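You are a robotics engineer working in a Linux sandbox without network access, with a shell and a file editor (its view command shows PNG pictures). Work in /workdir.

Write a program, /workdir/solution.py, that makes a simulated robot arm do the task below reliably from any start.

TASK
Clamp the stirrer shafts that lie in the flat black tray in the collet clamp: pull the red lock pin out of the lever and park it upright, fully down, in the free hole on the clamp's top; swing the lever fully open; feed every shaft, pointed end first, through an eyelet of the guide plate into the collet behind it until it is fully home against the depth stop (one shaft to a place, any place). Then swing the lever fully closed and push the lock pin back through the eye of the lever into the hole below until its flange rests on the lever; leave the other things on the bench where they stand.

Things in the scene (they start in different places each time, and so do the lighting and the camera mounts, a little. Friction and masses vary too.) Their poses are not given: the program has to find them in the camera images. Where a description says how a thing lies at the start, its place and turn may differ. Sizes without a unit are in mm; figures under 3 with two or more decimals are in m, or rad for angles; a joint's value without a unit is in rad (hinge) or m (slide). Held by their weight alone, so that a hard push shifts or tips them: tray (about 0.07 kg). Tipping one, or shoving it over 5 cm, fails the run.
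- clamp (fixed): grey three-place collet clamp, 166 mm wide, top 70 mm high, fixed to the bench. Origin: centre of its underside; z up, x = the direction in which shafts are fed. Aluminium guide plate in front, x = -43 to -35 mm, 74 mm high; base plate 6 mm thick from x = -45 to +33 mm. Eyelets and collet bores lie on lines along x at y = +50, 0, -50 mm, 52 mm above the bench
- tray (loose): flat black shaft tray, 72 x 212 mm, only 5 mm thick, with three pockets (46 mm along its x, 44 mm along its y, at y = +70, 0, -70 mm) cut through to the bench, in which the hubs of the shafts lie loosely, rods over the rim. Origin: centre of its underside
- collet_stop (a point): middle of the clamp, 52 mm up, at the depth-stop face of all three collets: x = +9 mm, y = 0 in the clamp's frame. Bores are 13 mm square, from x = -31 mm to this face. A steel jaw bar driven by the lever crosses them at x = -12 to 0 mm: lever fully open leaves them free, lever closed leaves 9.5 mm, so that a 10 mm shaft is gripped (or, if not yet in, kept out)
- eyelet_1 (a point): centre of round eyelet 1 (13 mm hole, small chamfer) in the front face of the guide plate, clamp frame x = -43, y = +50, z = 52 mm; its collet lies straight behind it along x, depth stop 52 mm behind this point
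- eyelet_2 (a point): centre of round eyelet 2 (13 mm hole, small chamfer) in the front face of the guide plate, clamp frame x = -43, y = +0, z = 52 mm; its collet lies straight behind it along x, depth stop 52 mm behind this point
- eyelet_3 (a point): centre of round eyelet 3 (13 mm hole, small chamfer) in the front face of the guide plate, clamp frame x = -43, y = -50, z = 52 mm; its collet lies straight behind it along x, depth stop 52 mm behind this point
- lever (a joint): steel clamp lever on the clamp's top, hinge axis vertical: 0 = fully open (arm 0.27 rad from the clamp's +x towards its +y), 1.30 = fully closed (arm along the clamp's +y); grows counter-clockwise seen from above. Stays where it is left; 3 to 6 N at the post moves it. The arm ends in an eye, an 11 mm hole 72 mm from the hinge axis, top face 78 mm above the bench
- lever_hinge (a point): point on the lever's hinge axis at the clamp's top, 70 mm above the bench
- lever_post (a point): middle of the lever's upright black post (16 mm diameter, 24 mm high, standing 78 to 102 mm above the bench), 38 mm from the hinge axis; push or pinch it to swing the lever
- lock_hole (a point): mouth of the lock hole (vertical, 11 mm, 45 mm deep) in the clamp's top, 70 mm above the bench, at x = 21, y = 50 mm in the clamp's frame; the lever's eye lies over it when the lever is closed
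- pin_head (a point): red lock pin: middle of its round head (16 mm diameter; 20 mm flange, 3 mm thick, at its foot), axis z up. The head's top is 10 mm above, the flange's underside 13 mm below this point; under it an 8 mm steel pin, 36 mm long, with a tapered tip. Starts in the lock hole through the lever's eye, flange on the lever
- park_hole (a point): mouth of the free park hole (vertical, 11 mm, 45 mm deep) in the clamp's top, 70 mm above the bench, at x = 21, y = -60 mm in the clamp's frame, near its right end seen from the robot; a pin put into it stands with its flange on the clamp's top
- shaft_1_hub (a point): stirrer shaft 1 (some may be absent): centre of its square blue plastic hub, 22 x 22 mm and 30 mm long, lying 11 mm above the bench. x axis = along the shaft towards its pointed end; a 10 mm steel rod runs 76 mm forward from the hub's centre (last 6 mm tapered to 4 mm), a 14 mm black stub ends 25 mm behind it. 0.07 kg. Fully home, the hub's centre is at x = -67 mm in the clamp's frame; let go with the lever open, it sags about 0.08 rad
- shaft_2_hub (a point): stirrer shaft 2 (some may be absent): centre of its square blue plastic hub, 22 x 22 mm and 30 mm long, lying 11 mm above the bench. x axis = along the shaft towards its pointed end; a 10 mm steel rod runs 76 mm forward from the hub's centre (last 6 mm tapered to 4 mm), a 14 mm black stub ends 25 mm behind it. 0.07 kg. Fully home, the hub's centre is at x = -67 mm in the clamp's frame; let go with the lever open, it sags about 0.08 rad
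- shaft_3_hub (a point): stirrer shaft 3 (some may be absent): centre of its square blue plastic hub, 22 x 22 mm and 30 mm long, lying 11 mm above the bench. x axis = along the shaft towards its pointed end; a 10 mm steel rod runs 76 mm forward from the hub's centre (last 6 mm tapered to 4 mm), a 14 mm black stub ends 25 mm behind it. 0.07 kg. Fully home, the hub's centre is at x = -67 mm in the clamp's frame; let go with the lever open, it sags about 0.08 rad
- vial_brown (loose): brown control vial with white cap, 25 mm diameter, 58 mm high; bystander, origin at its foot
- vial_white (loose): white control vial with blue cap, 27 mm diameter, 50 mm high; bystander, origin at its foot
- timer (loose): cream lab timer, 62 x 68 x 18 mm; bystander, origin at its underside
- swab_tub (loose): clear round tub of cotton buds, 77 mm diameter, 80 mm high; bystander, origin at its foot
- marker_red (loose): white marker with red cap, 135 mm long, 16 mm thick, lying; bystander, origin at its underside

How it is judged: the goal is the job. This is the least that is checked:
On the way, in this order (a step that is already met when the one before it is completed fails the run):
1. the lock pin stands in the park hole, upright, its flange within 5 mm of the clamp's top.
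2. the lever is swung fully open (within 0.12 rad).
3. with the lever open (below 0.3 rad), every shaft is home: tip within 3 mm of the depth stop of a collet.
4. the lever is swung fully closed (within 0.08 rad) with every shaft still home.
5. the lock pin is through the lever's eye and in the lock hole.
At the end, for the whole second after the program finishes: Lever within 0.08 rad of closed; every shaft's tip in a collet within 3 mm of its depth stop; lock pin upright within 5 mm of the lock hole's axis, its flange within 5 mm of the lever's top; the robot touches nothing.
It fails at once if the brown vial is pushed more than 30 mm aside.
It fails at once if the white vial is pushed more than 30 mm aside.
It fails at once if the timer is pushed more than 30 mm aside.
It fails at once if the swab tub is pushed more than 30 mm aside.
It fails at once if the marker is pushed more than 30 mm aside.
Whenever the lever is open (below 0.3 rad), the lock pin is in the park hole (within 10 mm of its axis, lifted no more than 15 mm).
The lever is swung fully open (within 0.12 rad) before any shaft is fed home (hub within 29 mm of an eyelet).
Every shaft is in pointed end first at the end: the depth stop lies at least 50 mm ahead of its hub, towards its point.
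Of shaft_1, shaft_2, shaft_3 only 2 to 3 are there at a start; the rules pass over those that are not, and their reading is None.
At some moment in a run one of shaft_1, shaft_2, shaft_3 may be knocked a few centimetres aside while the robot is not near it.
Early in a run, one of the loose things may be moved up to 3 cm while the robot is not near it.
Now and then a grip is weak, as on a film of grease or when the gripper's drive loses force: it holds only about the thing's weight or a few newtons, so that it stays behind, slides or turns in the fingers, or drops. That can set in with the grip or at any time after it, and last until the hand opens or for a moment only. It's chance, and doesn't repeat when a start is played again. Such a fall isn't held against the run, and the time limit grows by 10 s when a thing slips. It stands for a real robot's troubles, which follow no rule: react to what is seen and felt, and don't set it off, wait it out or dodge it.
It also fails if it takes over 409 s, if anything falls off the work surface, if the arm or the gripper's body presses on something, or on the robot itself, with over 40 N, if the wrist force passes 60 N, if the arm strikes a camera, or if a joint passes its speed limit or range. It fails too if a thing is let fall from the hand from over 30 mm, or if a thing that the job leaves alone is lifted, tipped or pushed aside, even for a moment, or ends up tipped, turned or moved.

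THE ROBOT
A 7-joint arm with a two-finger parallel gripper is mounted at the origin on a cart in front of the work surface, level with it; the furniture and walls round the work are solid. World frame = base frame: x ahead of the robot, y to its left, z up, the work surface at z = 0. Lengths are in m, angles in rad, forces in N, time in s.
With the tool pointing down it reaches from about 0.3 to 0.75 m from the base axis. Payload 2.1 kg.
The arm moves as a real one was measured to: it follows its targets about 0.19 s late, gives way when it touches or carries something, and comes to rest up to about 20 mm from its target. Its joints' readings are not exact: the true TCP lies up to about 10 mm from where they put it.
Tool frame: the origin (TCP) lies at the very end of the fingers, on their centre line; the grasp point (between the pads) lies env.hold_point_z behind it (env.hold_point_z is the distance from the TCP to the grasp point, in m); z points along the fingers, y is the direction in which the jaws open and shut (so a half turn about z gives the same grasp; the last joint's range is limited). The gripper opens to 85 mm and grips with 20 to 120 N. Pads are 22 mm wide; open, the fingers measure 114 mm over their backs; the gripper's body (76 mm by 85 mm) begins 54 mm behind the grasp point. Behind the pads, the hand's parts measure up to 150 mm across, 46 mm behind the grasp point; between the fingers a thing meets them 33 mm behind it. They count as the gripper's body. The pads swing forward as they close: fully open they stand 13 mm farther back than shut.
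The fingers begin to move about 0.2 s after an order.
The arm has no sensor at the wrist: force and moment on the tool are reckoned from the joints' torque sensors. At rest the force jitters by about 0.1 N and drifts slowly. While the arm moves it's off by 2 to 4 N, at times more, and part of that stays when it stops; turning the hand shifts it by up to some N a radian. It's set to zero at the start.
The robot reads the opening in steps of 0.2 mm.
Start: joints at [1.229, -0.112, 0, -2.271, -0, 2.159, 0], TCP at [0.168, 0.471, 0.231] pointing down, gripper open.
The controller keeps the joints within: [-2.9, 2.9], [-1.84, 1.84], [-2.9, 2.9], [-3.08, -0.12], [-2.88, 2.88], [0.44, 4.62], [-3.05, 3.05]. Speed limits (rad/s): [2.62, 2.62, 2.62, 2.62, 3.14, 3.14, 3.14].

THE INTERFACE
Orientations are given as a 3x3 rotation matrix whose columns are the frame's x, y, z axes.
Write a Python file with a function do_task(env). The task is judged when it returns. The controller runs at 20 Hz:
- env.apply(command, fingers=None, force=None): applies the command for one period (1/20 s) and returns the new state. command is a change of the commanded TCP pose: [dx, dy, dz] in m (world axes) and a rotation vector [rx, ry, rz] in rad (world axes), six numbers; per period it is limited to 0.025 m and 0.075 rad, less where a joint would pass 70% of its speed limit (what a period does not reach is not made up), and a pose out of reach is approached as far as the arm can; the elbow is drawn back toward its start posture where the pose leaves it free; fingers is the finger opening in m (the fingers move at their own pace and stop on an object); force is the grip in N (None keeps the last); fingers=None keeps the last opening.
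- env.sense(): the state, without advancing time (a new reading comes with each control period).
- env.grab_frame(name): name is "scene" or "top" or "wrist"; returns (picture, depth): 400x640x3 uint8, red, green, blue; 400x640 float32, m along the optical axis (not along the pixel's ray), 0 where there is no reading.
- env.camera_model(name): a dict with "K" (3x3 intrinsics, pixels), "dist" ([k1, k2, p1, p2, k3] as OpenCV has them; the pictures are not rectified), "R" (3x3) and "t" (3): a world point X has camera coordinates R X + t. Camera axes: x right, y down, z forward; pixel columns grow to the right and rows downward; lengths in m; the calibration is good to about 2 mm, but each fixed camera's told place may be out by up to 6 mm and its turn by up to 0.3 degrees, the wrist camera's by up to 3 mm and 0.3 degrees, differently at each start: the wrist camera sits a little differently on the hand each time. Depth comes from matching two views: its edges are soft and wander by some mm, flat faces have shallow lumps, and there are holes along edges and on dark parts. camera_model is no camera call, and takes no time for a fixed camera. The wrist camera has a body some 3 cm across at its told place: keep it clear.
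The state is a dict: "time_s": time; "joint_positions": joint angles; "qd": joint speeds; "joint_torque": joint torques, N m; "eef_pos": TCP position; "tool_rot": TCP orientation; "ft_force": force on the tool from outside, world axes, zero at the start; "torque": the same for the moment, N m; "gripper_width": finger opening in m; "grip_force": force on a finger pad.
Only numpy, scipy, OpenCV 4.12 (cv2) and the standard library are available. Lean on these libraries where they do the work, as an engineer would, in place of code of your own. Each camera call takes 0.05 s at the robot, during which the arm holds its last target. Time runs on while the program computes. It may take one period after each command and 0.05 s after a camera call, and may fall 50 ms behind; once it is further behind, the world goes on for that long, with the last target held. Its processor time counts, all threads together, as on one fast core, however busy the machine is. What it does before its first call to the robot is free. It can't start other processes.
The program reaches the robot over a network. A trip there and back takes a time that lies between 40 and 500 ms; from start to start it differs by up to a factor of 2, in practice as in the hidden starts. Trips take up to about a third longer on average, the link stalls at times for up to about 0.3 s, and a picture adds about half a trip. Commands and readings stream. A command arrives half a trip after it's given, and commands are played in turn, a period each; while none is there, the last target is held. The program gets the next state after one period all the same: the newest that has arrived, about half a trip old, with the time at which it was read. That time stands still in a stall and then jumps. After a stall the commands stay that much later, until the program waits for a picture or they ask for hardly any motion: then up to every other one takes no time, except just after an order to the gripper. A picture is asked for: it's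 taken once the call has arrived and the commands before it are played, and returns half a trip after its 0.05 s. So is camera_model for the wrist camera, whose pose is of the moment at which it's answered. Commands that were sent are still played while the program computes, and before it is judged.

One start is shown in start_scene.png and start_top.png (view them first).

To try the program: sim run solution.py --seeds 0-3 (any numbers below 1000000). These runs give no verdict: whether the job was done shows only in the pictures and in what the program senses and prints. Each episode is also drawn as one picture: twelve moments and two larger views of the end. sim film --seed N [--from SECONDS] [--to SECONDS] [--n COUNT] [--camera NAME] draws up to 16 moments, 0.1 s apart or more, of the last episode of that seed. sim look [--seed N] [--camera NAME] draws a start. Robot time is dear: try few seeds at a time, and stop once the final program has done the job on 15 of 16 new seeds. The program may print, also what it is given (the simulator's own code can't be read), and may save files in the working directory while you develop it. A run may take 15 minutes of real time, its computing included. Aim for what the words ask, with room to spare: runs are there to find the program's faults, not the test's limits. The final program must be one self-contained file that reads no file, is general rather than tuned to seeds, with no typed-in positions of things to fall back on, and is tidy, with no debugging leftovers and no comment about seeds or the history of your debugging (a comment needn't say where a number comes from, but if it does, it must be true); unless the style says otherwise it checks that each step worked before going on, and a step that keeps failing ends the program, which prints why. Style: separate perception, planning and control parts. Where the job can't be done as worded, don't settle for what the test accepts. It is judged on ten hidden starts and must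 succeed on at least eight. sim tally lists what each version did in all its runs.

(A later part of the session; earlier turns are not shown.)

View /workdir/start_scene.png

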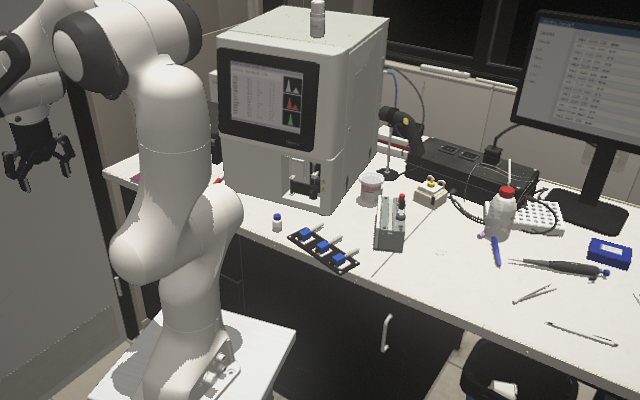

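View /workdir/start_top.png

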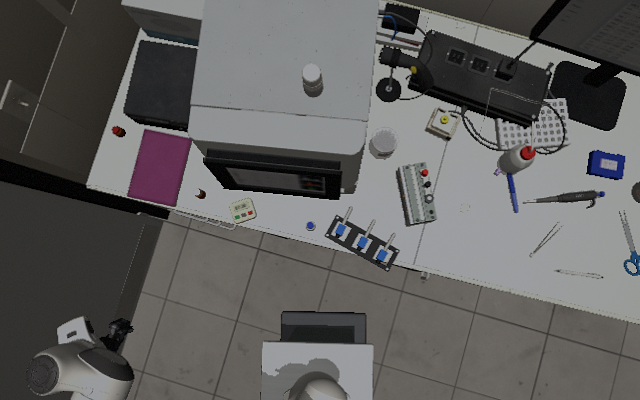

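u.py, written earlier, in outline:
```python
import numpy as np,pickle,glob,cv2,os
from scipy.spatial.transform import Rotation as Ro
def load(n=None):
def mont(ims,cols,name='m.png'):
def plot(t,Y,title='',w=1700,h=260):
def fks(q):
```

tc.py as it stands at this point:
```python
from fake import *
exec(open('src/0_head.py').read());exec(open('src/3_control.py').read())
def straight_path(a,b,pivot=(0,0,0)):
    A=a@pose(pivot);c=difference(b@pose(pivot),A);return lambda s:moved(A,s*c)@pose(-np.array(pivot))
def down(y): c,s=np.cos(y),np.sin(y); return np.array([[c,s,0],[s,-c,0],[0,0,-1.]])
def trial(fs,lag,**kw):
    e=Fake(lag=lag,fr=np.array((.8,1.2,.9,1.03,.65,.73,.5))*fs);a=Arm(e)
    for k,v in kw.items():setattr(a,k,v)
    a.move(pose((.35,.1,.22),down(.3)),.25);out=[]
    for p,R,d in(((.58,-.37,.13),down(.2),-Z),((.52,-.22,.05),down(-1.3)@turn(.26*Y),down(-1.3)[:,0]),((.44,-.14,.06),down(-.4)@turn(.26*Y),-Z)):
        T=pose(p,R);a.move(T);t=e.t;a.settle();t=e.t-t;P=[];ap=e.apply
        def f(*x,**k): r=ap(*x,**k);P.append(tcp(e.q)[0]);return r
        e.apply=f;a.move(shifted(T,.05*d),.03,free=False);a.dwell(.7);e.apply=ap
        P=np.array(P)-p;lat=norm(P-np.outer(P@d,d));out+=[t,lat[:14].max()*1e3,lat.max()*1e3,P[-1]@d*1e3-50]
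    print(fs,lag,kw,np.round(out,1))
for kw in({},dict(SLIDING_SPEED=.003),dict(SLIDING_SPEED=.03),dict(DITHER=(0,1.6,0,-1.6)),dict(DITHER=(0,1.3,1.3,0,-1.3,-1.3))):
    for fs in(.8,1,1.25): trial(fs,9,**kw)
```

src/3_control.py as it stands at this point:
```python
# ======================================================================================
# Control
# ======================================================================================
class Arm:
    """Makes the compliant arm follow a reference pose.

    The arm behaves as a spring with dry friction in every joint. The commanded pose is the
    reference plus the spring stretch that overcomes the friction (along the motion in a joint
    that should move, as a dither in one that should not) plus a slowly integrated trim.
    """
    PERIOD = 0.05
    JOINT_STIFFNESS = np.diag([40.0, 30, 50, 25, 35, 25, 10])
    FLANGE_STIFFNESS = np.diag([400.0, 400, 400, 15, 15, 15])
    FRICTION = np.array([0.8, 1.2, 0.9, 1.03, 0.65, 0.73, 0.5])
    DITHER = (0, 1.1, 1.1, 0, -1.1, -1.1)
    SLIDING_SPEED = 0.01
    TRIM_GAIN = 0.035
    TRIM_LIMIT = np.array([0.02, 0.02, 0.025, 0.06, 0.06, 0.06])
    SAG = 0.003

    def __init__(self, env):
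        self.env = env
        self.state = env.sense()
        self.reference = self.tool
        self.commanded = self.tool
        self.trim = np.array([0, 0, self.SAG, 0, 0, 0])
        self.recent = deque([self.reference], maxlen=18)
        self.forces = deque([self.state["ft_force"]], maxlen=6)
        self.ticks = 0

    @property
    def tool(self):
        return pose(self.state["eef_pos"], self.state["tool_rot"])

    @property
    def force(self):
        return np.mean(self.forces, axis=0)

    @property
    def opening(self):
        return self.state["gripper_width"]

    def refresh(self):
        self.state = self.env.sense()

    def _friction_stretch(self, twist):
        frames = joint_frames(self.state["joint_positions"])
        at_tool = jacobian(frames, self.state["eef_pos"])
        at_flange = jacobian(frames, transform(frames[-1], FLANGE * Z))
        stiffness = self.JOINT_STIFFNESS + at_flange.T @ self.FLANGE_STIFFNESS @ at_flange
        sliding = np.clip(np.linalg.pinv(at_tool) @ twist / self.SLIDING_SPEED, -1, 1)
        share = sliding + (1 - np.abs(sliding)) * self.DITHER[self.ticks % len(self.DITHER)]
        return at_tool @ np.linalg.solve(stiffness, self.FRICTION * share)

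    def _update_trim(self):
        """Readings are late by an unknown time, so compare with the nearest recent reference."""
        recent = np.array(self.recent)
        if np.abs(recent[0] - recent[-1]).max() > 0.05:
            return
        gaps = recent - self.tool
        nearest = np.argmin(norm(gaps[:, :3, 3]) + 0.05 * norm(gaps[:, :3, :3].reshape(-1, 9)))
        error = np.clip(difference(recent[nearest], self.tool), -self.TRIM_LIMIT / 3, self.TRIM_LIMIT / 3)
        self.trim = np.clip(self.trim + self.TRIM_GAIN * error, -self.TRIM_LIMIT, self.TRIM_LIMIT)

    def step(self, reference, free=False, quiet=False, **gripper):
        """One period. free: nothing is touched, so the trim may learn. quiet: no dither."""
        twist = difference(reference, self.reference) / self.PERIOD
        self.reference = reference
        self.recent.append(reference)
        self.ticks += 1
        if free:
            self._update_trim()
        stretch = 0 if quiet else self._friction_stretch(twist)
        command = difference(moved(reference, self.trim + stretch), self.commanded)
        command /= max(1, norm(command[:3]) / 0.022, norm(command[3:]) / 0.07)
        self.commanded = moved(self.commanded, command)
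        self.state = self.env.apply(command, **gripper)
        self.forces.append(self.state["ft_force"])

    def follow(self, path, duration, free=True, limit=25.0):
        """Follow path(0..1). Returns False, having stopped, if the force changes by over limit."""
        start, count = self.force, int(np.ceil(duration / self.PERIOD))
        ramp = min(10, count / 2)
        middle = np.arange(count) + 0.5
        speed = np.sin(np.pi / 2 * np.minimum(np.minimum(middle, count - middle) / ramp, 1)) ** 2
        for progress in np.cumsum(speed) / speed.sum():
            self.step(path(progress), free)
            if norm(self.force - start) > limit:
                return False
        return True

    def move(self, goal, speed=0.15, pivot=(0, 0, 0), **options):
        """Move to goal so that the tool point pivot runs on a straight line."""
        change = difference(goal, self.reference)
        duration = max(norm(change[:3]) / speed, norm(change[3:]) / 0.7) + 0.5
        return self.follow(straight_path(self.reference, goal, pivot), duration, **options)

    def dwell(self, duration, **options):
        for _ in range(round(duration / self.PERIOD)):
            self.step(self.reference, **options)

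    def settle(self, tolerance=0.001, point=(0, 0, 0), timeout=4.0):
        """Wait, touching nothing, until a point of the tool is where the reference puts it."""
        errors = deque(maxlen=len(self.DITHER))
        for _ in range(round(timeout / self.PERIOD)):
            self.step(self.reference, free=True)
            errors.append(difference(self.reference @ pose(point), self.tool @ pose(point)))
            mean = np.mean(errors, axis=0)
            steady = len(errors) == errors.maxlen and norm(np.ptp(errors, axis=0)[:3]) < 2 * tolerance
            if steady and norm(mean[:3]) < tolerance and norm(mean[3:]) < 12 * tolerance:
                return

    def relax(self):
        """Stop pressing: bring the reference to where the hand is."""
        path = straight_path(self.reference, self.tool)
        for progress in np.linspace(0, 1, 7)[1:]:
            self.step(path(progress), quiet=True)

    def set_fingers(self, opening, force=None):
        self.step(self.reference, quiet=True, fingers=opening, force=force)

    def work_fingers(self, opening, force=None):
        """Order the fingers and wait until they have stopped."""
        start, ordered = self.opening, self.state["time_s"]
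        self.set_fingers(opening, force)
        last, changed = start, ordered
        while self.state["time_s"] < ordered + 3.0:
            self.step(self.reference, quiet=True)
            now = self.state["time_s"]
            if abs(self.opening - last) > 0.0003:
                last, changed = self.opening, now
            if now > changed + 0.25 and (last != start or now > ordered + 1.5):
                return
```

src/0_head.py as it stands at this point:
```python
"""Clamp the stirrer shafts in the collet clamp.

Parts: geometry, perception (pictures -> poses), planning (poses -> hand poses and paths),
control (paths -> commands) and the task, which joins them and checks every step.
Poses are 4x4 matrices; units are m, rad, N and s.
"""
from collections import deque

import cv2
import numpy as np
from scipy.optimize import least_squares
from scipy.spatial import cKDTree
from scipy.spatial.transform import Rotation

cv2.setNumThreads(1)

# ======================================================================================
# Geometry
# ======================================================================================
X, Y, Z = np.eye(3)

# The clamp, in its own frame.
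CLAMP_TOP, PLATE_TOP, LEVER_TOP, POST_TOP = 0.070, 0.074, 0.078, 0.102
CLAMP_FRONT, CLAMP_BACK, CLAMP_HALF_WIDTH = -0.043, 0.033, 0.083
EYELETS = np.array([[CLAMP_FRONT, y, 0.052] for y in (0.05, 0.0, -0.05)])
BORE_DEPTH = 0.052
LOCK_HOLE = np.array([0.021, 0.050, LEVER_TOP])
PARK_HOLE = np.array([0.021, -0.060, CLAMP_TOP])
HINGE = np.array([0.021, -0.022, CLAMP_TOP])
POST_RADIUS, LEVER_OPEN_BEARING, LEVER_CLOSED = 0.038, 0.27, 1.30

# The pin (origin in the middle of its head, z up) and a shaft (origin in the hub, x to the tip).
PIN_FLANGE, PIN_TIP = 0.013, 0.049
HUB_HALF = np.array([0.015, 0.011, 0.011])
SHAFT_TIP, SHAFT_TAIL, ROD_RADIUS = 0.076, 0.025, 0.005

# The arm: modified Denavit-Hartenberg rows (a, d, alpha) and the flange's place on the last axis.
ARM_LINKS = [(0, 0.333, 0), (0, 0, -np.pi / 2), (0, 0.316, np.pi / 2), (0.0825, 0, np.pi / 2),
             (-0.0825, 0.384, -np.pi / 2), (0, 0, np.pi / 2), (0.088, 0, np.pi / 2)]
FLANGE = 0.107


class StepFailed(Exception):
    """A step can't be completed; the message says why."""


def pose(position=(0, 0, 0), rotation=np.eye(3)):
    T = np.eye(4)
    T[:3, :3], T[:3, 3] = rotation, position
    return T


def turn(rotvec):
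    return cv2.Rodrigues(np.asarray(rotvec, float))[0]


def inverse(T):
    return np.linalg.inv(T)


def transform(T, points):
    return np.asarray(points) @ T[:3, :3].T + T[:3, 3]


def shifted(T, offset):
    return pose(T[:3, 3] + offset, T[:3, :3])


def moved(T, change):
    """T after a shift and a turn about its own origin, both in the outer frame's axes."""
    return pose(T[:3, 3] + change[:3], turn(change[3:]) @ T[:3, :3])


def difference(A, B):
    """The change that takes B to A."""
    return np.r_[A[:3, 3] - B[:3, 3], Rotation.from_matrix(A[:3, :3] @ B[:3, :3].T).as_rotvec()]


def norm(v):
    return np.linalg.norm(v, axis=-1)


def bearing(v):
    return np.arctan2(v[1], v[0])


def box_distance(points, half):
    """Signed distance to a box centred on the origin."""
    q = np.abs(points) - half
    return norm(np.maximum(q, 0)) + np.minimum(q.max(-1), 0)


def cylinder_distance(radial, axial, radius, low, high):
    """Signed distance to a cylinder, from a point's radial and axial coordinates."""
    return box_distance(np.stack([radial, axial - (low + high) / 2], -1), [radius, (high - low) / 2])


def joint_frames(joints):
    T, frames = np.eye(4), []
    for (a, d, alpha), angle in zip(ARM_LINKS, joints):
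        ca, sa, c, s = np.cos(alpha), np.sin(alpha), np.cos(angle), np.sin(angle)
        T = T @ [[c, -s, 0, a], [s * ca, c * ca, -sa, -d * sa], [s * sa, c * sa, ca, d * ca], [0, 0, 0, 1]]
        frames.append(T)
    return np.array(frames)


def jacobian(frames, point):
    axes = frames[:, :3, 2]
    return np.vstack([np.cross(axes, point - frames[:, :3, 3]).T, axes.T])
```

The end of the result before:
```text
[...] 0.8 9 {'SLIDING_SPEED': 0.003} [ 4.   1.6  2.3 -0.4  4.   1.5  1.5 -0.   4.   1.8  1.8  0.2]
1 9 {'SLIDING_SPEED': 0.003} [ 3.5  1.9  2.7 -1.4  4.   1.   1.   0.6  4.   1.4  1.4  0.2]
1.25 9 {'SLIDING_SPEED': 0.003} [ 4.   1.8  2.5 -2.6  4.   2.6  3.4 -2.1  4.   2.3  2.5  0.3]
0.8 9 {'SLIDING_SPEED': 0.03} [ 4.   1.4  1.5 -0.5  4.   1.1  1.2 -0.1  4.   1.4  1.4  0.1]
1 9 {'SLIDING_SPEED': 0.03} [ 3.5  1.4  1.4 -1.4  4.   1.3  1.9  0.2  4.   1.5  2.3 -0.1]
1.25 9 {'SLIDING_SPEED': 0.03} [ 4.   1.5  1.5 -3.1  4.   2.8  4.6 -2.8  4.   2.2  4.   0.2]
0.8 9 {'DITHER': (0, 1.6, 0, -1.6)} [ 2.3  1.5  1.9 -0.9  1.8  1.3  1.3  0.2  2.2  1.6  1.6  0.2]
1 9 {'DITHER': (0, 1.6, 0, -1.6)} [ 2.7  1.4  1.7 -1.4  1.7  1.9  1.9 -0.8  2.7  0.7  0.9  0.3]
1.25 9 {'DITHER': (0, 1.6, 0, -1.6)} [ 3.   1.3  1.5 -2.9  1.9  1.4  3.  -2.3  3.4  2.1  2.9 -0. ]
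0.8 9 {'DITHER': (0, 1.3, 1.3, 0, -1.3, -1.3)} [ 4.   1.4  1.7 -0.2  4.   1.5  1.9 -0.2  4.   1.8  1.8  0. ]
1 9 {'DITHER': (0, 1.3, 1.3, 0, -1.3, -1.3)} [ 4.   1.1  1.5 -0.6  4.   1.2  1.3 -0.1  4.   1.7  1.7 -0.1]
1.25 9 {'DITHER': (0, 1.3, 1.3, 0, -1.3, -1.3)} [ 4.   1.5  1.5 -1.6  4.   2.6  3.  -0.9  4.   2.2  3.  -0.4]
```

```bash
cd /workdir; python3 - <<'E'
s=open('src/3_control.py').read()
s=s.replace("DITHER = (0, 1.1, 1.1, 0, -1.1, -1.1)","DITHER = (0, 1.6, 0, -1.6)")
s=s.replace("""        errors = deque(maxlen=len(self.DITHER))
""","""        cycle, errors = len(self.DITHER), []
""")
s=s.replace("""            mean = np.mean(errors, axis=0)
            steady = len(errors) == errors.maxlen and norm(np.ptp(errors, axis=0)[:3]) < 2 * tolerance
            if steady and norm(mean[:3]) < tolerance and norm(mean[3:]) < 12 * tolerance:
                return
""","""            if len(errors) >= 2 * cycle:
                means = np.reshape(errors[-2 * cycle:], (2, cycle, 6)).mean(axis=1)
                if norm(means[:, :3]).max() < tolerance and norm(means[:, 3:]).max() < 12 * tolerance:
                    return
""")
open('src/3_control.py','w').write(s)
s=open('src/0_head.py').read()
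s=s.replace("from scipy.spatial import cKDTree","from scipy.spatial.distance import cdist")
a=s.index("# The pin (origin");b=s.index("# The arm: mod")
s=s[:a]+s[b:]
s=s.replace("FLANGE = 0.107\n","""FLANGE, TOOL_LENGTH = 0.107, 0.2804
JOINT_LIMITS = np.array([[-2.9, 2.9], [-1.84, 1.84], [-2.9, 2.9], [-3.08, -0.12],
                         [-2.88, 2.88], [0.44, 4.62], [-3.05, 3.05]])
""").replace("and the flange's place on the last axis","and lengths along the last axis")
s+='''def straight_path(start, goal, pivot=(0, 0, 0)):
    """A function of 0..1 from start to goal on which the local point pivot moves straight."""
    to_pivot, from_pivot = pose(pivot), inverse(pose(pivot))
    change = difference(goal @ to_pivot, start @ to_pivot)
    return lambda progress: moved(start @ to_pivot, progress * change) @ from_pivot


class Shaft:
    """A coloured handle with a steel rod. Origin in the middle of the handle, x towards the tip."""
    name = "shaft"
    hue, width, tail, shoulder, tip, rod_radius = 108, 0.022, 0.025, 0.015, 0.076, 0.005
    half = np.array([0.015, 0.011, 0.011])
    outline = np.array([(i, j, k) for i in (-1, 1) for j in (-1, 1) for k in (-1, 1)]) * half

    @classmethod
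    def handle_distance(cls, points):
        return box_distance(points, cls.half)


class Pin:
    """The lock pin, described in the same way as a shaft."""
    name = "lock pin"
    hue, width, tail, shoulder, tip, rod_radius = 0, 0.016, 0.010, 0.013, 0.049, 0.004
    outline = np.array([(x, r * np.cos(a), r * np.sin(a))
                        for x, r in ((-0.010, 0.008), (0.010, 0.010), (0.013, 0.010))
                        for a in np.linspace(0, 2 * np.pi, 32, endpoint=False)])

    @staticmethod
    def handle_distance(points):
        radial, axial = norm(points[:, 1:]), points[:, 0]
        return np.minimum(cylinder_distance(radial, axial, 0.008, -0.010, 0.013),
                          cylinder_distance(radial, axial, 0.010, 0.010, 0.013))


'''
open('src/0_head.py','w').write(s)
E
cat > src/1_perception.py <<'E'
# ======================================================================================
# Perception
# ======================================================================================
class Camera:
    """The rays of a camera's pixels, and its pose on whatever carries it."""

    def __init__(self, model, carrier=np.eye(4)):
        pixels = np.dstack(np.meshgrid(np.arange(640), np.arange(400))).astype(np.float32)
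        flat = cv2.undistortPoints(pixels.reshape(-1, 1, 2), model["K"], model["dist"])
        self.rays = np.dstack([flat.reshape(400, 640, 2), np.ones((400, 640), np.float32)])
        self.focal = model["K"][0, 0]
        self.mount = inverse(pose(model["t"], model["R"]) @ carrier)


class View:
    """One picture as coloured 3D points, with their heights above the bench as it shows it."""

    def __init__(self, camera, picture, depth, carrier=np.eye(4)):
        self.camera, self.carrier, self.depth = camera, carrier, depth
        self.pose = carrier @ camera.mount
        self.valid = depth > 0
        self.points = cv2.transform(camera.rays * depth[..., None], self.pose[:3])
        self.picture = picture
        self.hsv = cv2.cvtColor(picture, cv2.COLOR_RGB2HSV).astype(np.int16)
        self.up, self.level = self._fit_bench()
        self.height = np.where(self.valid, self.height_of(self.points), -1)

    def _fit_bench(self):
        points = self.points[::4, ::4][self.valid[::4, ::4]]
        rows = np.c_[points[:, :2], np.ones(len(points))]
        plane = np.zeros(3)
        for band in (0.025, 0.008, 0.004, 0.002, 0.002):
            near = np.abs(rows @ plane - points[:, 2]) < band
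            if near.sum() > 200:
                plane = np.linalg.lstsq(rows[near], points[near, 2], rcond=None)[0]
        up = np.r_[-plane[:2], 1]
        return up / norm(up), plane[2] / norm(up)

    def height_of(self, points):
        return points @ self.up - self.level

    def bench_frame(self, point, yaw):
        """The upright frame on the bench under a point."""
        return pose(point - self.height_of(point) * self.up, turn(np.cross(Z, self.up)) @ turn(yaw * Z))

    def on_level(self, mask, height):
        """Where the rays of the masked pixels meet a level above the bench."""
        rays, eye = self.camera.rays[mask] @ self.pose[:3, :3].T, self.pose[:3, 3]
        return eye + rays * ((height - self.height_of(eye)) / (rays @ self.up))[:, None]

    def points_in(self, frame):
        return cv2.transform(self.points, inverse(frame)[:3])

    def coloured(self, hue, spread=8, saturation=115):
        h, s, v = np.moveaxis(self.hsv, -1, 0)
        return (np.abs((h - hue + 90) % 180 - 90) <= spread) & (s > saturation) & (v > 32)


def blobs(mask, min_area):
    """The connected parts of a mask, largest first."""
    _, labels, stats, _ = cv2.connectedComponentsWithStats(mask.astype(np.uint8))
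    areas = stats[:, cv2.CC_STAT_AREA]
    return [labels == i for i in np.argsort(-areas) if i > 0 and areas[i] >= min_area]


def morph(mask, operation, size=3):
    return cv2.morphologyEx(mask.astype(np.uint8), operation, np.ones((size, size), np.uint8)) > 0


def thinned(points, count):
    return points[::len(points) // count + 1]


def hull_centre(points):
    """Centre of the convex hull of points that lie on a nearly level plane."""
    mean = points.mean(axis=0)
    moments = cv2.moments(cv2.convexHull((1000 * (points - mean)[:, :2]).astype(np.float32)))
    return mean + np.array([moments["m10"], moments["m01"], 0]) / max(moments["m00"], 1e-6) / 1000


def survey_clamp(view):
    """Rough pose of the clamp from the top camera: a block of its size that carries the red pin."""
    red = view.coloured(Pin.hue, saturation=90)
    for blob in blobs((view.height > 0.045) & (view.height < 0.125), 500):
        centre, size, angle = cv2.minAreaRect(view.points[blob][:, :2].copy())
        if 0.145 < max(size) < 0.2 and 0.06 < min(size) < 0.115 and (blob & red).sum() > 8:
            pin = view.on_level(blob & red, LEVER_TOP + 0.018).mean(axis=0)
            yaw = np.radians(angle) + (np.pi / 2 if size[0] > size[1] else 0)
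            if turn(yaw * Z)[:2, 1] @ (pin[:2] - centre) < 0:
                yaw += np.pi
            return pose((pin - turn(yaw * Z) @ LOCK_HOLE) * [1, 1, 0], turn(yaw * Z))
    return None


def survey_hubs(view, clamp):
    """Rough places of the shafts' hubs from the top camera: low blue patches of their size."""
    hubs = []
    for blob in blobs(view.coloured(Shaft.hue, spread=5, saturation=90), 45):
        patch = view.on_level(blob, Shaft.width)
        size = cv2.minAreaRect(patch[:, :2].astype(np.float32))[1]
        near = norm(patch.mean(axis=0) - clamp[:3, 3]) < 0.5
        if near and 0.023 < max(size) < 0.045 and min(size) > 0.014 and np.median(view.height[blob]) < 0.036:
            hubs.append(patch.mean(axis=0) * [1, 1, 0])
    return hubs


def survey_obstacles(view, clamp, tool):
    """(x, y, height) of everything that stands on the bench, the clamp and the arm left out."""
    points = np.dstack([view.points[..., :2], view.height])[view.height > 0.036]
    arm = np.linspace(0, 1, 8)[:, None] * tool[:2, 3]
    keep = (cdist(points[:, :2], arm).min(axis=1) > 0.22) & (norm(points[:, :2]) < 1.0)
    points = points[keep & (clamp_distance(clamp, points * [1, 1, 0]) > 0.025)]
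    points = points[np.argsort(-points[:, 2])]
    cells = np.round(points[:, :2] / 0.01) @ [1, 1000]
    return points[np.unique(cells, return_index=True)[1]]


def clamp_distance(clamp, points):
    """Signed distance to the clamp's block."""
    middle = [(CLAMP_BACK + CLAMP_FRONT) / 2, 0, 0]
    half = [(CLAMP_BACK - CLAMP_FRONT) / 2, CLAMP_HALF_WIDTH, PLATE_TOP]
    return box_distance(transform(inverse(clamp), points) - middle, half)


def find_disc(view, mask, height, diameter, expected, reach):
    """Centre of the round patch of the mask, at a given height, nearest to an expected place."""
    centres = []
    for blob in blobs(mask, 25):
        patch = view.on_level(blob, height)
        size = cv2.minAreaRect(patch[:, :2].astype(np.float32))[1]
        if 0.6 * diameter < min(size) and max(size) < 1.45 * diameter:
            centres.append(hull_centre(patch))
    centres = [centre for centre in centres if norm((centre - expected)[:2]) < reach]
    return min(centres, key=lambda centre: norm(centre - expected), default=None)


def find_hole(view, clamp, mouth, reach=0.012):
    """The mouth of an empty upright hole of the clamp."""
    level = mouth[2] - 0.002
    pit = morph(view.height < level - 0.003, cv2.MORPH_OPEN)
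    centre = find_disc(view, pit, level, 0.011, transform(clamp, mouth), reach)
    return None if centre is None else centre + (mouth[2] - level) * view.up


def find_hinge(view, clamp):
    """The lever's hinge axis at the clamp's top, from the round boss on it."""
    boss_top = 0.082
    height = cv2.medianBlur(view.height.astype(np.float32), 3)
    boss = (np.abs(height - boss_top - 0.003) < 0.0045) | ((height == -1) & (view.hsv[..., 2] < 70))
    centre = find_disc(view, morph(boss, cv2.MORPH_OPEN, 7), boss_top, 0.025, transform(clamp, HINGE), 0.015)
    return None if centre is None else centre + (CLAMP_TOP - boss_top) * view.up


def find_lever_angle(view, clamp):
    """The lever's angle, from the top of its black post."""
    top = (view.hsv[..., 2] < 75) & ((np.abs(view.height - POST_TOP) < 0.004) | ~view.valid)
    top = morph(morph(top & ~view.coloured(Pin.hue), cv2.MORPH_CLOSE), cv2.MORPH_OPEN, 7)
    post = find_disc(view, top, POST_TOP, 0.016, transform(clamp, post_place(LEVER_CLOSED / 2)), 0.033)
    return None if post is None else bearing(transform(inverse(clamp), post) - HINGE) - LEVER_OPEN_BEARING


def post_place(angle):
    return HINGE + turn((angle + LEVER_OPEN_BEARING) * Z) @ X * POST_RADIUS


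def fit_clamp(view, places, seen):
    """The upright clamp pose that brings its known places onto where they were seen."""
    places, seen = np.array(places), np.array(seen)
    a, b = ((points - points.mean(axis=0)) @ [1, 1j, 0] for points in (places, seen))
    frame = view.bench_frame(seen.mean(axis=0), np.angle(np.vdot(a, b)))
    return frame @ pose(-places.mean(axis=0) * [1, 1, 0])


def find_clamp_by_eyelets(view, clamp):
    """The clamp's pose from the three brass eyelet rings and the top of the guide plate."""
    local = view.points_in(view.bench_frame(clamp[:3, 3], bearing(clamp[:, 0])))
    on_top = view.valid & (np.abs(local - [-0.023, 0, CLAMP_TOP]) < [0.005, 0.06, 0.004]).all(axis=-1)
    rise = np.median(view.height[on_top]) - CLAMP_TOP if on_top.sum() > 50 else 0.0
    brass = morph(view.coloured(20, spread=9, saturation=75), cv2.MORPH_CLOSE, 5)
    rings = [hull_centre(view.on_level(blob, EYELETS[0, 2] + rise)) for blob in blobs(brass, 40)]
    if not rings:
        return None
    gaps = cdist(transform(clamp, EYELETS), rings)
    if gaps.min(axis=1).max() > 0.018:
        return None
    seen = np.array(rings)[gaps.argmin(axis=1)]
    found = fit_clamp(view, EYELETS, seen) @ pose(rise * Z)
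    return found if norm(transform(found, EYELETS) - seen).max() < 0.002 else None


def find_rod(part, centre, points):
    """The direction from a handle's centre in which points cover most of a rod's length."""
    offsets = points - centre
    reach = norm(offsets)
    offsets = thinned(offsets[(reach > part.shoulder + 0.008) & (reach < part.tip)], 500)
    if len(offsets) < 10:
        return None
    reach = norm(offsets)
    directions = thinned(offsets / reach[:, None], 120)
    along = directions @ offsets.T
    on_line = (along > 0) & (reach ** 2 - along ** 2 < part.rod_radius ** 2)
    stretch = 0.004
    cover = np.array([len(set(reach[row] // stretch)) + row.mean() for row in on_line])
    if cover.max() * stretch < 0.35 * (part.tip - part.shoulder):
        return None
    axis = offsets[on_line[cover.argmax()]].mean(axis=0)
    return axis / norm(axis)


def frame_along(origin, axis, side):
    """The frame with x along axis and y as near to side as can be."""
    z = np.cross(axis, side)
    z /= norm(z)
    return pose(origin, np.c_[axis, np.cross(z, axis), z])


def handle_centre(view, part, blob):
    """First guess at a handle's centre: a little behind its visible surface."""
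    ray = view.camera.rays[blob].mean(axis=0)
    return transform(view.pose, ray * (np.median(view.depth[blob & view.valid]) + 0.4 * part.width))


def fit_part(view, part, blob, guess, axes):
    """Refine a part's place, and its turn about the given axes, to fit its depth and silhouette.

    Returns None if the blob doesn't have the handle's shape.
    """
    axes = np.reshape(axes, (-1, 3))
    surface = thinned(view.points[morph(blob, cv2.MORPH_ERODE, 5) & view.valid], 160)
    if len(surface) < 10:
        return None

    # The silhouette is compared by how far it extends in each direction, unless it is hidden there.
    angles = np.linspace(0, 2 * np.pi, 32, endpoint=False)
    directions = np.array([np.cos(angles), np.sin(angles)])
    extents = view.camera.rays[blob][:, :2] @ directions
    distance = np.median(view.depth[blob & view.valid])
    around = np.where(view.valid & ~morph(blob, cv2.MORPH_DILATE), view.depth, 9).astype(np.float32)
    in_sight = cv2.erode(around, np.ones((7, 7)))[blob][extents.argmax(axis=0)] > distance - 0.012
    directions, extents = directions[:, in_sight], extents.max(axis=0)[in_sight] + 0.3 / view.camera.focal

    smooth = cv2.morphologyEx(view.depth, cv2.MORPH_GRADIENT, np.ones((3, 3))) < 0.008
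    others = view.points[smooth & view.valid & ~blob & (view.height > 0.004) & (view.hsv[..., 2] > 35)]
    others = others[norm(others - guess[:3, 3]) < part.tip]
    to_camera = inverse(view.pose)

    def trial(change):
        return moved(guess, np.r_[change[:3], change[3:] @ axes])

    def misfit(change, rod):
        T = trial(change)
        to_part = inverse(T)
        outline = transform(to_camera @ T, part.outline)
        excess = ((outline[:, :2] / outline[:, 2:]) @ directions).max(axis=0) - extents
        return 1000 * np.r_[part.handle_distance(transform(to_part, surface)), np.tile(excess * distance, 3),
                            norm(transform(to_part, rod)[:, 1:]) - part.rod_radius]

    for margin, loss in ((0.007, "soft_l1"), (0.003, "cauchy")):
        local = transform(inverse(guess), others)
        on_rod = ((local[:, 0] > part.shoulder + 0.005) & (local[:, 0] < part.tip - 0.007)
                  & (norm(local[:, 1:]) < part.rod_radius + margin))
        rod = thinned(others[on_rod], 160) if len(axes) else others[:0]
        start = np.zeros(3 + len(axes))
        fit = least_squares(misfit, start, args=(rod,), loss=loss, x_scale=[1e-3] * 3 + [0.03] * len(axes),
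                            ftol=1e-4, max_nfev=25)
        guess = trial(fit.x)
    errors = np.abs(fit.fun[:len(surface) + len(extents)])
    if np.median(errors[:len(surface)]) > 1.3 or (len(extents) and np.median(errors[len(surface):]) > 1.6):
        return None
    return guess


def handles(view, part):
    return [blob for blob in blobs(view.coloured(part.hue), 90) if (blob & view.valid).sum() > 40]


def find_near(view, part, guess, reach, axes=()):
    """The part whose handle is within reach of a guessed pose, turned about like the guess."""
    for blob in handles(view, part):
        centre = handle_centre(view, part, blob)
        if norm(centre - guess[:3, 3]) < reach:
            return fit_part(view, part, blob, pose(centre, guess[:3, :3]), axes)
    return None


def find_lying(view, part, clamp):
    """Poses of all parts of a kind whose rod lies in the open."""
    found = []
    points = view.points[(view.height > 1.5 * part.rod_radius - 0.001) & (view.height < POST_TOP)
                         & (view.hsv[..., 1] < 90) & (view.hsv[..., 2] > 40)]
    for blob in handles(view, part):
        centre = handle_centre(view, part, blob)
        if not 0 < view.height_of(centre) < POST_TOP:
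            continue
        near = points[norm(points - centre) < part.tip]
        axis = find_rod(part, centre + 0.7 * part.rod_radius * view.up, near[clamp_distance(clamp, near) > 0.003])
        if axis is not None:
            found.append(fit_part(view, part, blob, frame_along(centre, axis, np.cross(view.up, axis)), np.eye(3)))
    return [T for T in found if T is not None]


def find_held(view, part, clamp):
    """Pose in the tool frame of the part between the fingers, or None."""
    tool = view.carrier
    local = view.points_in(tool)
    for blob in handles(view, part):
        centre = handle_centre(view, part, blob)
        place = transform(inverse(tool), centre)
        if norm(place) < 0.03:
            between = (np.abs(local[..., 1] - place[1]) < 0.006) & (local[..., 2] > -0.035)
            points = view.points[between & (view.height > 0.007) & (view.hsv[..., 2] > 35) & ~blob]
            axis = find_rod(part, centre, points[clamp_distance(clamp, points) > 0.003])
            if axis is not None:
                side = -tool[:3, 1]
                axis -= (axis @ side) * side
                found = fit_part(view, part, blob, frame_along(centre, axis / norm(axis), side), side)
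                return None if found is None else inverse(tool) @ found
    return None


E
cat > a4.py <<'E'
from u import *
import time
exec(open('src/0_head.py').read());exec(open('src/1_perception.py').read())
for f in sorted(glob.glob('tops/*'),key=os.path.getmtime):
    fr,m=pickle.load(open(f,'rb'));v=View(Camera(m),*fr);c=survey_clamp(v)
    print(c[:2,3],np.degrees(bearing(c[:,0])).round(),len(survey_hubs(v,c)),len(survey_obstacles(v,c,pose((.168,.471,.2)))),[(b.sum(),*np.median(v.hsv[b],0).astype(int).tolist(),round(np.median(v.height[b])*1e3)) for b in blobs(v.coloured(112,12,80),25) if abs(v.points[b&v.valid].mean(0)[1])<.3].__repr__().replace('np.int64',''))
o=load(215629562)
m,s=o['models']['wrist'][0];tl=lambda s:pose(s['eef_pos'],s['tool_rot']);cam=Camera(m,tl(s))
V=[View(cam,*f[2],tl(f[3])) for f in o['frames'] if f[0]=='wrist'][1:]
c=survey_clamp(View(Camera(o['models']['top'][0][0]),*o['frames'][0][2]))
sh=lambda T:None if T is None else np.r_[T[:3,3]*1e3,Ro.from_matrix(T[:3,:3]).as_euler('ZYX',degrees=True)].round(1)
for v in V:
    t=time.time();print('shafts',[sh(T) for T in find_lying(v,Shaft,c)],time.time()-t)
    p=find_near(v,Pin,v.bench_frame(c[:3,3],bearing(c[:,0]))@pose(LOCK_HOLE+.013*Z,turn(np.pi/2*Y)),.03)
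    if p is not None:
        c=v.bench_frame(p[:3,3],bearing(c[:,0]))@pose(-LOCK_HOLE*[1,1,0]);h=find_hinge(v,c);k=find_hole(v,c,PARK_HOLE)
        print('pin',p[:3,3],v.height_of(p[:3,3]),h,k)
        if k is not None: c=fit_clamp(v,[LOCK_HOLE,HINGE,PARK_HOLE],[p[:3,3],h,k]);print(sh(c),transform(inverse(c),[p[:3,3],h,k]).ravel()*1e3)
    print('lever',find_lever_angle(v,c),'eyelets',sh(find_clamp_by_eyelets(v,c)))
E
python3 a4.py
```

```text
[ 0.5469 -0.3596] -83.0 2 2521 [((89), 108, 189, 144, 14), ((86), 108, 160, 73, -1000), ((85), 108, 184, 147, 16), ((36), 115, 179, 137, 40)]
[ 0.5922 -0.2924] -56.0 2 2487 [((85), 107, 159, 69, -1000), ((84), 107, 177, 148, 17), ((82), 107, 177, 148, 16), ((39), 115, 179, 126, 43)]
[ 0.5342 -0.3832] -83.0 2 2478 [((84), 109, 187, 144, 11), ((79), 109, 180, 146, 16), ((73), 108, 166, 61, -1000), ((34), 115, 182, 134, 40)]
[ 0.5166 -0.4037] -70.0 2 2616 [((81), 108, 164, 67, -1000), ((79), 108, 152, 156, 22), ((74), 108, 152, 157, 16), ((38), 115, 178, 141, 40)]
[ 0.5259 -0.3156] -82.0 3 2633 [((86), 108, 167, 69, -1000), ((82), 107, 170, 179, 19), ((79), 107, 168, 180, 20), ((78), 107, 171, 178, 16), ((37), 115, 179, 161, 42)]
[ 0.5466 -0.3205] -74.0 2 2587 [((79), 108, 166, 174, 18), ((79), 107, 165, 175, 17), ((74), 108, 166, 65, -1000), ((35), 115, 174, 155, 36)]
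[ 0.5503 -0.3036] -74.0 2 2563 [((80), 110, 150, 158, 21), ((76), 109, 148, 158, 18), ((74), 110, 115, 69, -1000), ((38), 116, 156, 146, 34)]
[ 0.5491 -0.3145] -77.0 2 2521 [((85), 109, 184, 152, 16), ((85), 108, 174, 57, -1000), ((84), 109, 180, 154, 15), ((37), 115, 184, 135, 33)]
[ 0.5628 -0.3397] -65.0 2 2615 [((81), 107, 166, 161, 15), ((79), 107, 159, 65, -1000), ((74), 107, 167, 160, 21), ((38), 115, 169, 156, 42)]
[ 0.5239 -0.3551] -79.0 3 2541 [((81), 108, 160, 76, -1000), ((75), 108, 138, 161, 13), ((74), 109, 138, 160, 20), ((73), 109, 138, 159, 17), ((33), 117, 142, 137, 36)]
[ 0.5608 -0.3116] -63.0 3 2498 [((88), 108, 162, 162, 11), ((84), 108, 166, 63, -1000), ((80), 108, 159, 164, 12), ((76), 108, 157, 166, 15), ((37), 115, 179, 152, 35)]
[ 0.5406 -0.363 ] -82.0 2 2628 [((89), 108, 192, 154, 15), ((85), 108, 165, 61, -1000), ((81), 108, 192, 155, 16), ((36), 115, 183, 129, 41)]
[ 0.5072 -0.3357] -78.0 3 2613 [((82), 108, 154, 176, 11), ((79), 108, 167, 65, -1000), ((78), 108, 157, 175, 18), ((77), 108, 156, 176, 19), ((37), 115, 179, 149, 37)]
[ 0.5828 -0.3043] -61.0 2 2570 [((85), 108, 169, 160, 12), ((82), 108, 172, 159, 16), ((82), 108, 162, 77, -1000), ((40), 115, 176, 135, 44)]
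[ 0.5581 -0.299 ] -75.0 3 2469 [((83), 108, 146, 156, 16), ((81), 108, 145, 156, 16), ((79), 108, 146, 156, 17), ((71), 109, 119, 80, -1000), ((37), 116, 150, 137, 41)]
[ 0.5462 -0.3171] -81.0 2 2474 [((80), 106, 133, 177, 20), ((78), 106, 134, 177, 24), ((67), 109, 118, 80, -1000), ((35), 115, 149, 163, 39)]
[ 0.5593 -0.3258] -69.0 3 2555 [((86), 108, 181, 173, 15), ((80), 108, 181, 173, 16), ((80), 108, 170, 57, -1000), ((77), 108, 181, 173, 18), ((35), 115, 178, 155, 40)]
[ 0.5202 -0.3371] -77.0 2 2479 [((80), 108, 144, 130, 19), ((76), 108, 143, 133, 19), ((76), 107, 113, 61, -1000), ((36), 116, 144, 120, 40)]
[ 0.5139 -0.3495] -81.0 2 2571 [((81), 108, 172, 151, 18), ((78), 108, 159, 64, -1000), ((73), 108, 167, 154, 15), ((37), 115, 181, 131, 39)]
[ 0.5483 -0.3439] -82.0 2 2587 [((84), 109, 167, 141, 14), ((80), 109, 166, 140, 16), ((77), 108, 166, 60, -1000), ((37), 116, 154, 133, 36)]
[ 0.5304 -0.3208] -70.0 2 2538 [((88), 108, 162, 77, -1000), ((87), 108, 191, 130, 14), ((82), 110, 158, 129, 17), ((38), 115, 179, 117, 40)]
[ 0.5633 -0.3458] -81.0 3 2610 [((80), 108, 165, 150, 17), ((79), 108, 159, 149, 17), ((79), 109, 153, 149, 15), ((54), 109, 108, 76, -1000), ((37), 116, 148, 138, 40)]
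[ 0.5794 -0.301 ] -66.0 3 2630 [((86), 108, 165, 183, -3), ((83), 107, 163, 183, 18), ((79), 107, 164, 183, 16), ((77), 108, 166, 70, -1000), ((34), 115, 175, 157, 43)]
[ 0.558  -0.3585] -81.0 3 2470 [((85), 108, 190, 133, 14), ((79), 108, 191, 132, 19), ((78), 107, 162, 60, -1000), ((78), 108, 190, 133, 16), ((37), 115, 181, 114, 38)]
shafts [array([ 387.6, -208. ,   17.8,  -48.8,    1. ,   -0.2]), array([ 443.1, -153.2,   17. ,  -33.2,   -0.9,    1.3])] 0.11430931091308594
lever None eyelets None
shafts [array([ 386.2, -209.8,   16.7,  -49.2,    1.1,   -1.1])] 0.03112936019897461
pin [ 0.6031 -0.3853  0.0998] 0.091576724185769 [ 0.5313 -0.3942  0.0781] [ 0.4943 -0.3972  0.0781]
[ 551.4 -371.3    7.9  -83.6   -0.8    0.1] [ 20.9687  49.9477  91.5767  21.5853 -22.4404  69.9998  20.4458 -59.5073  70.0004]
lever 1.3280002551199432 eyelets [ 551.3 -371.3    8.5  -83.3   -0.8    0.1]
shafts [array([ 386.9, -208.4,   17.2,  -49.2,    0.9,   -1. ]), array([ 441.8, -153.9,   16.2,  -32.4,   -0.5,    0.6])] 0.04316830635070801
lever None eyelets [ 551.9 -369.9    9.1  -83.2   -0.8    0.2]
shafts [array([ 443.5, -153.1,   13.4,  -33.2,   -1.2,    0.8]), array([ 387.2, -207.4,   14.7,  -48.6,    0.7,   -0.1])] 0.09100890159606934
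pin [ 0.6042 -0.3832  0.0999] 0.0913478847949385 [ 0.5314 -0.3924  0.0779] [ 0.4951 -0.3961  0.0776]
[ 552.5 -370.     7.7  -83.2   -1.2    0.5] [ 21.1687  50.5394  91.3479  21.2485 -23.0718  70.0047  20.5824 -59.4677  69.9994]
lever 1.3011301325569158 eyelets None
shafts [] 0.060105323791503906
pin [ 0.6043 -0.3821  0.0999] 0.09175912426047882 [ 0.5342 -0.3906  0.0776] [ 0.4954 -0.3953  0.0773]
[ 553.5 -368.7    7.3  -83.1   -1.2    0.4] [ 21.3068  49.5325  91.7592  20.8457 -21.1932  70.0016  20.8472 -60.3395  70.0005]
lever 1.292975393927965 eyelets None
shafts [] 0.06227684020996094
pin [ 0.6043 -0.3817  0.1003] 0.09228270508827323 [ 0.5339 -0.391   0.0775] [ 0.4956 -0.3953  0.0772]
[ 553.3 -368.7    7.2  -82.8   -1.2    0.4] [ 21.2025  49.6862  92.2827  21.1775 -21.592   69.9998  20.6197 -60.0944  70.0005]
lever 1.2816322503469904 eyelets None
```

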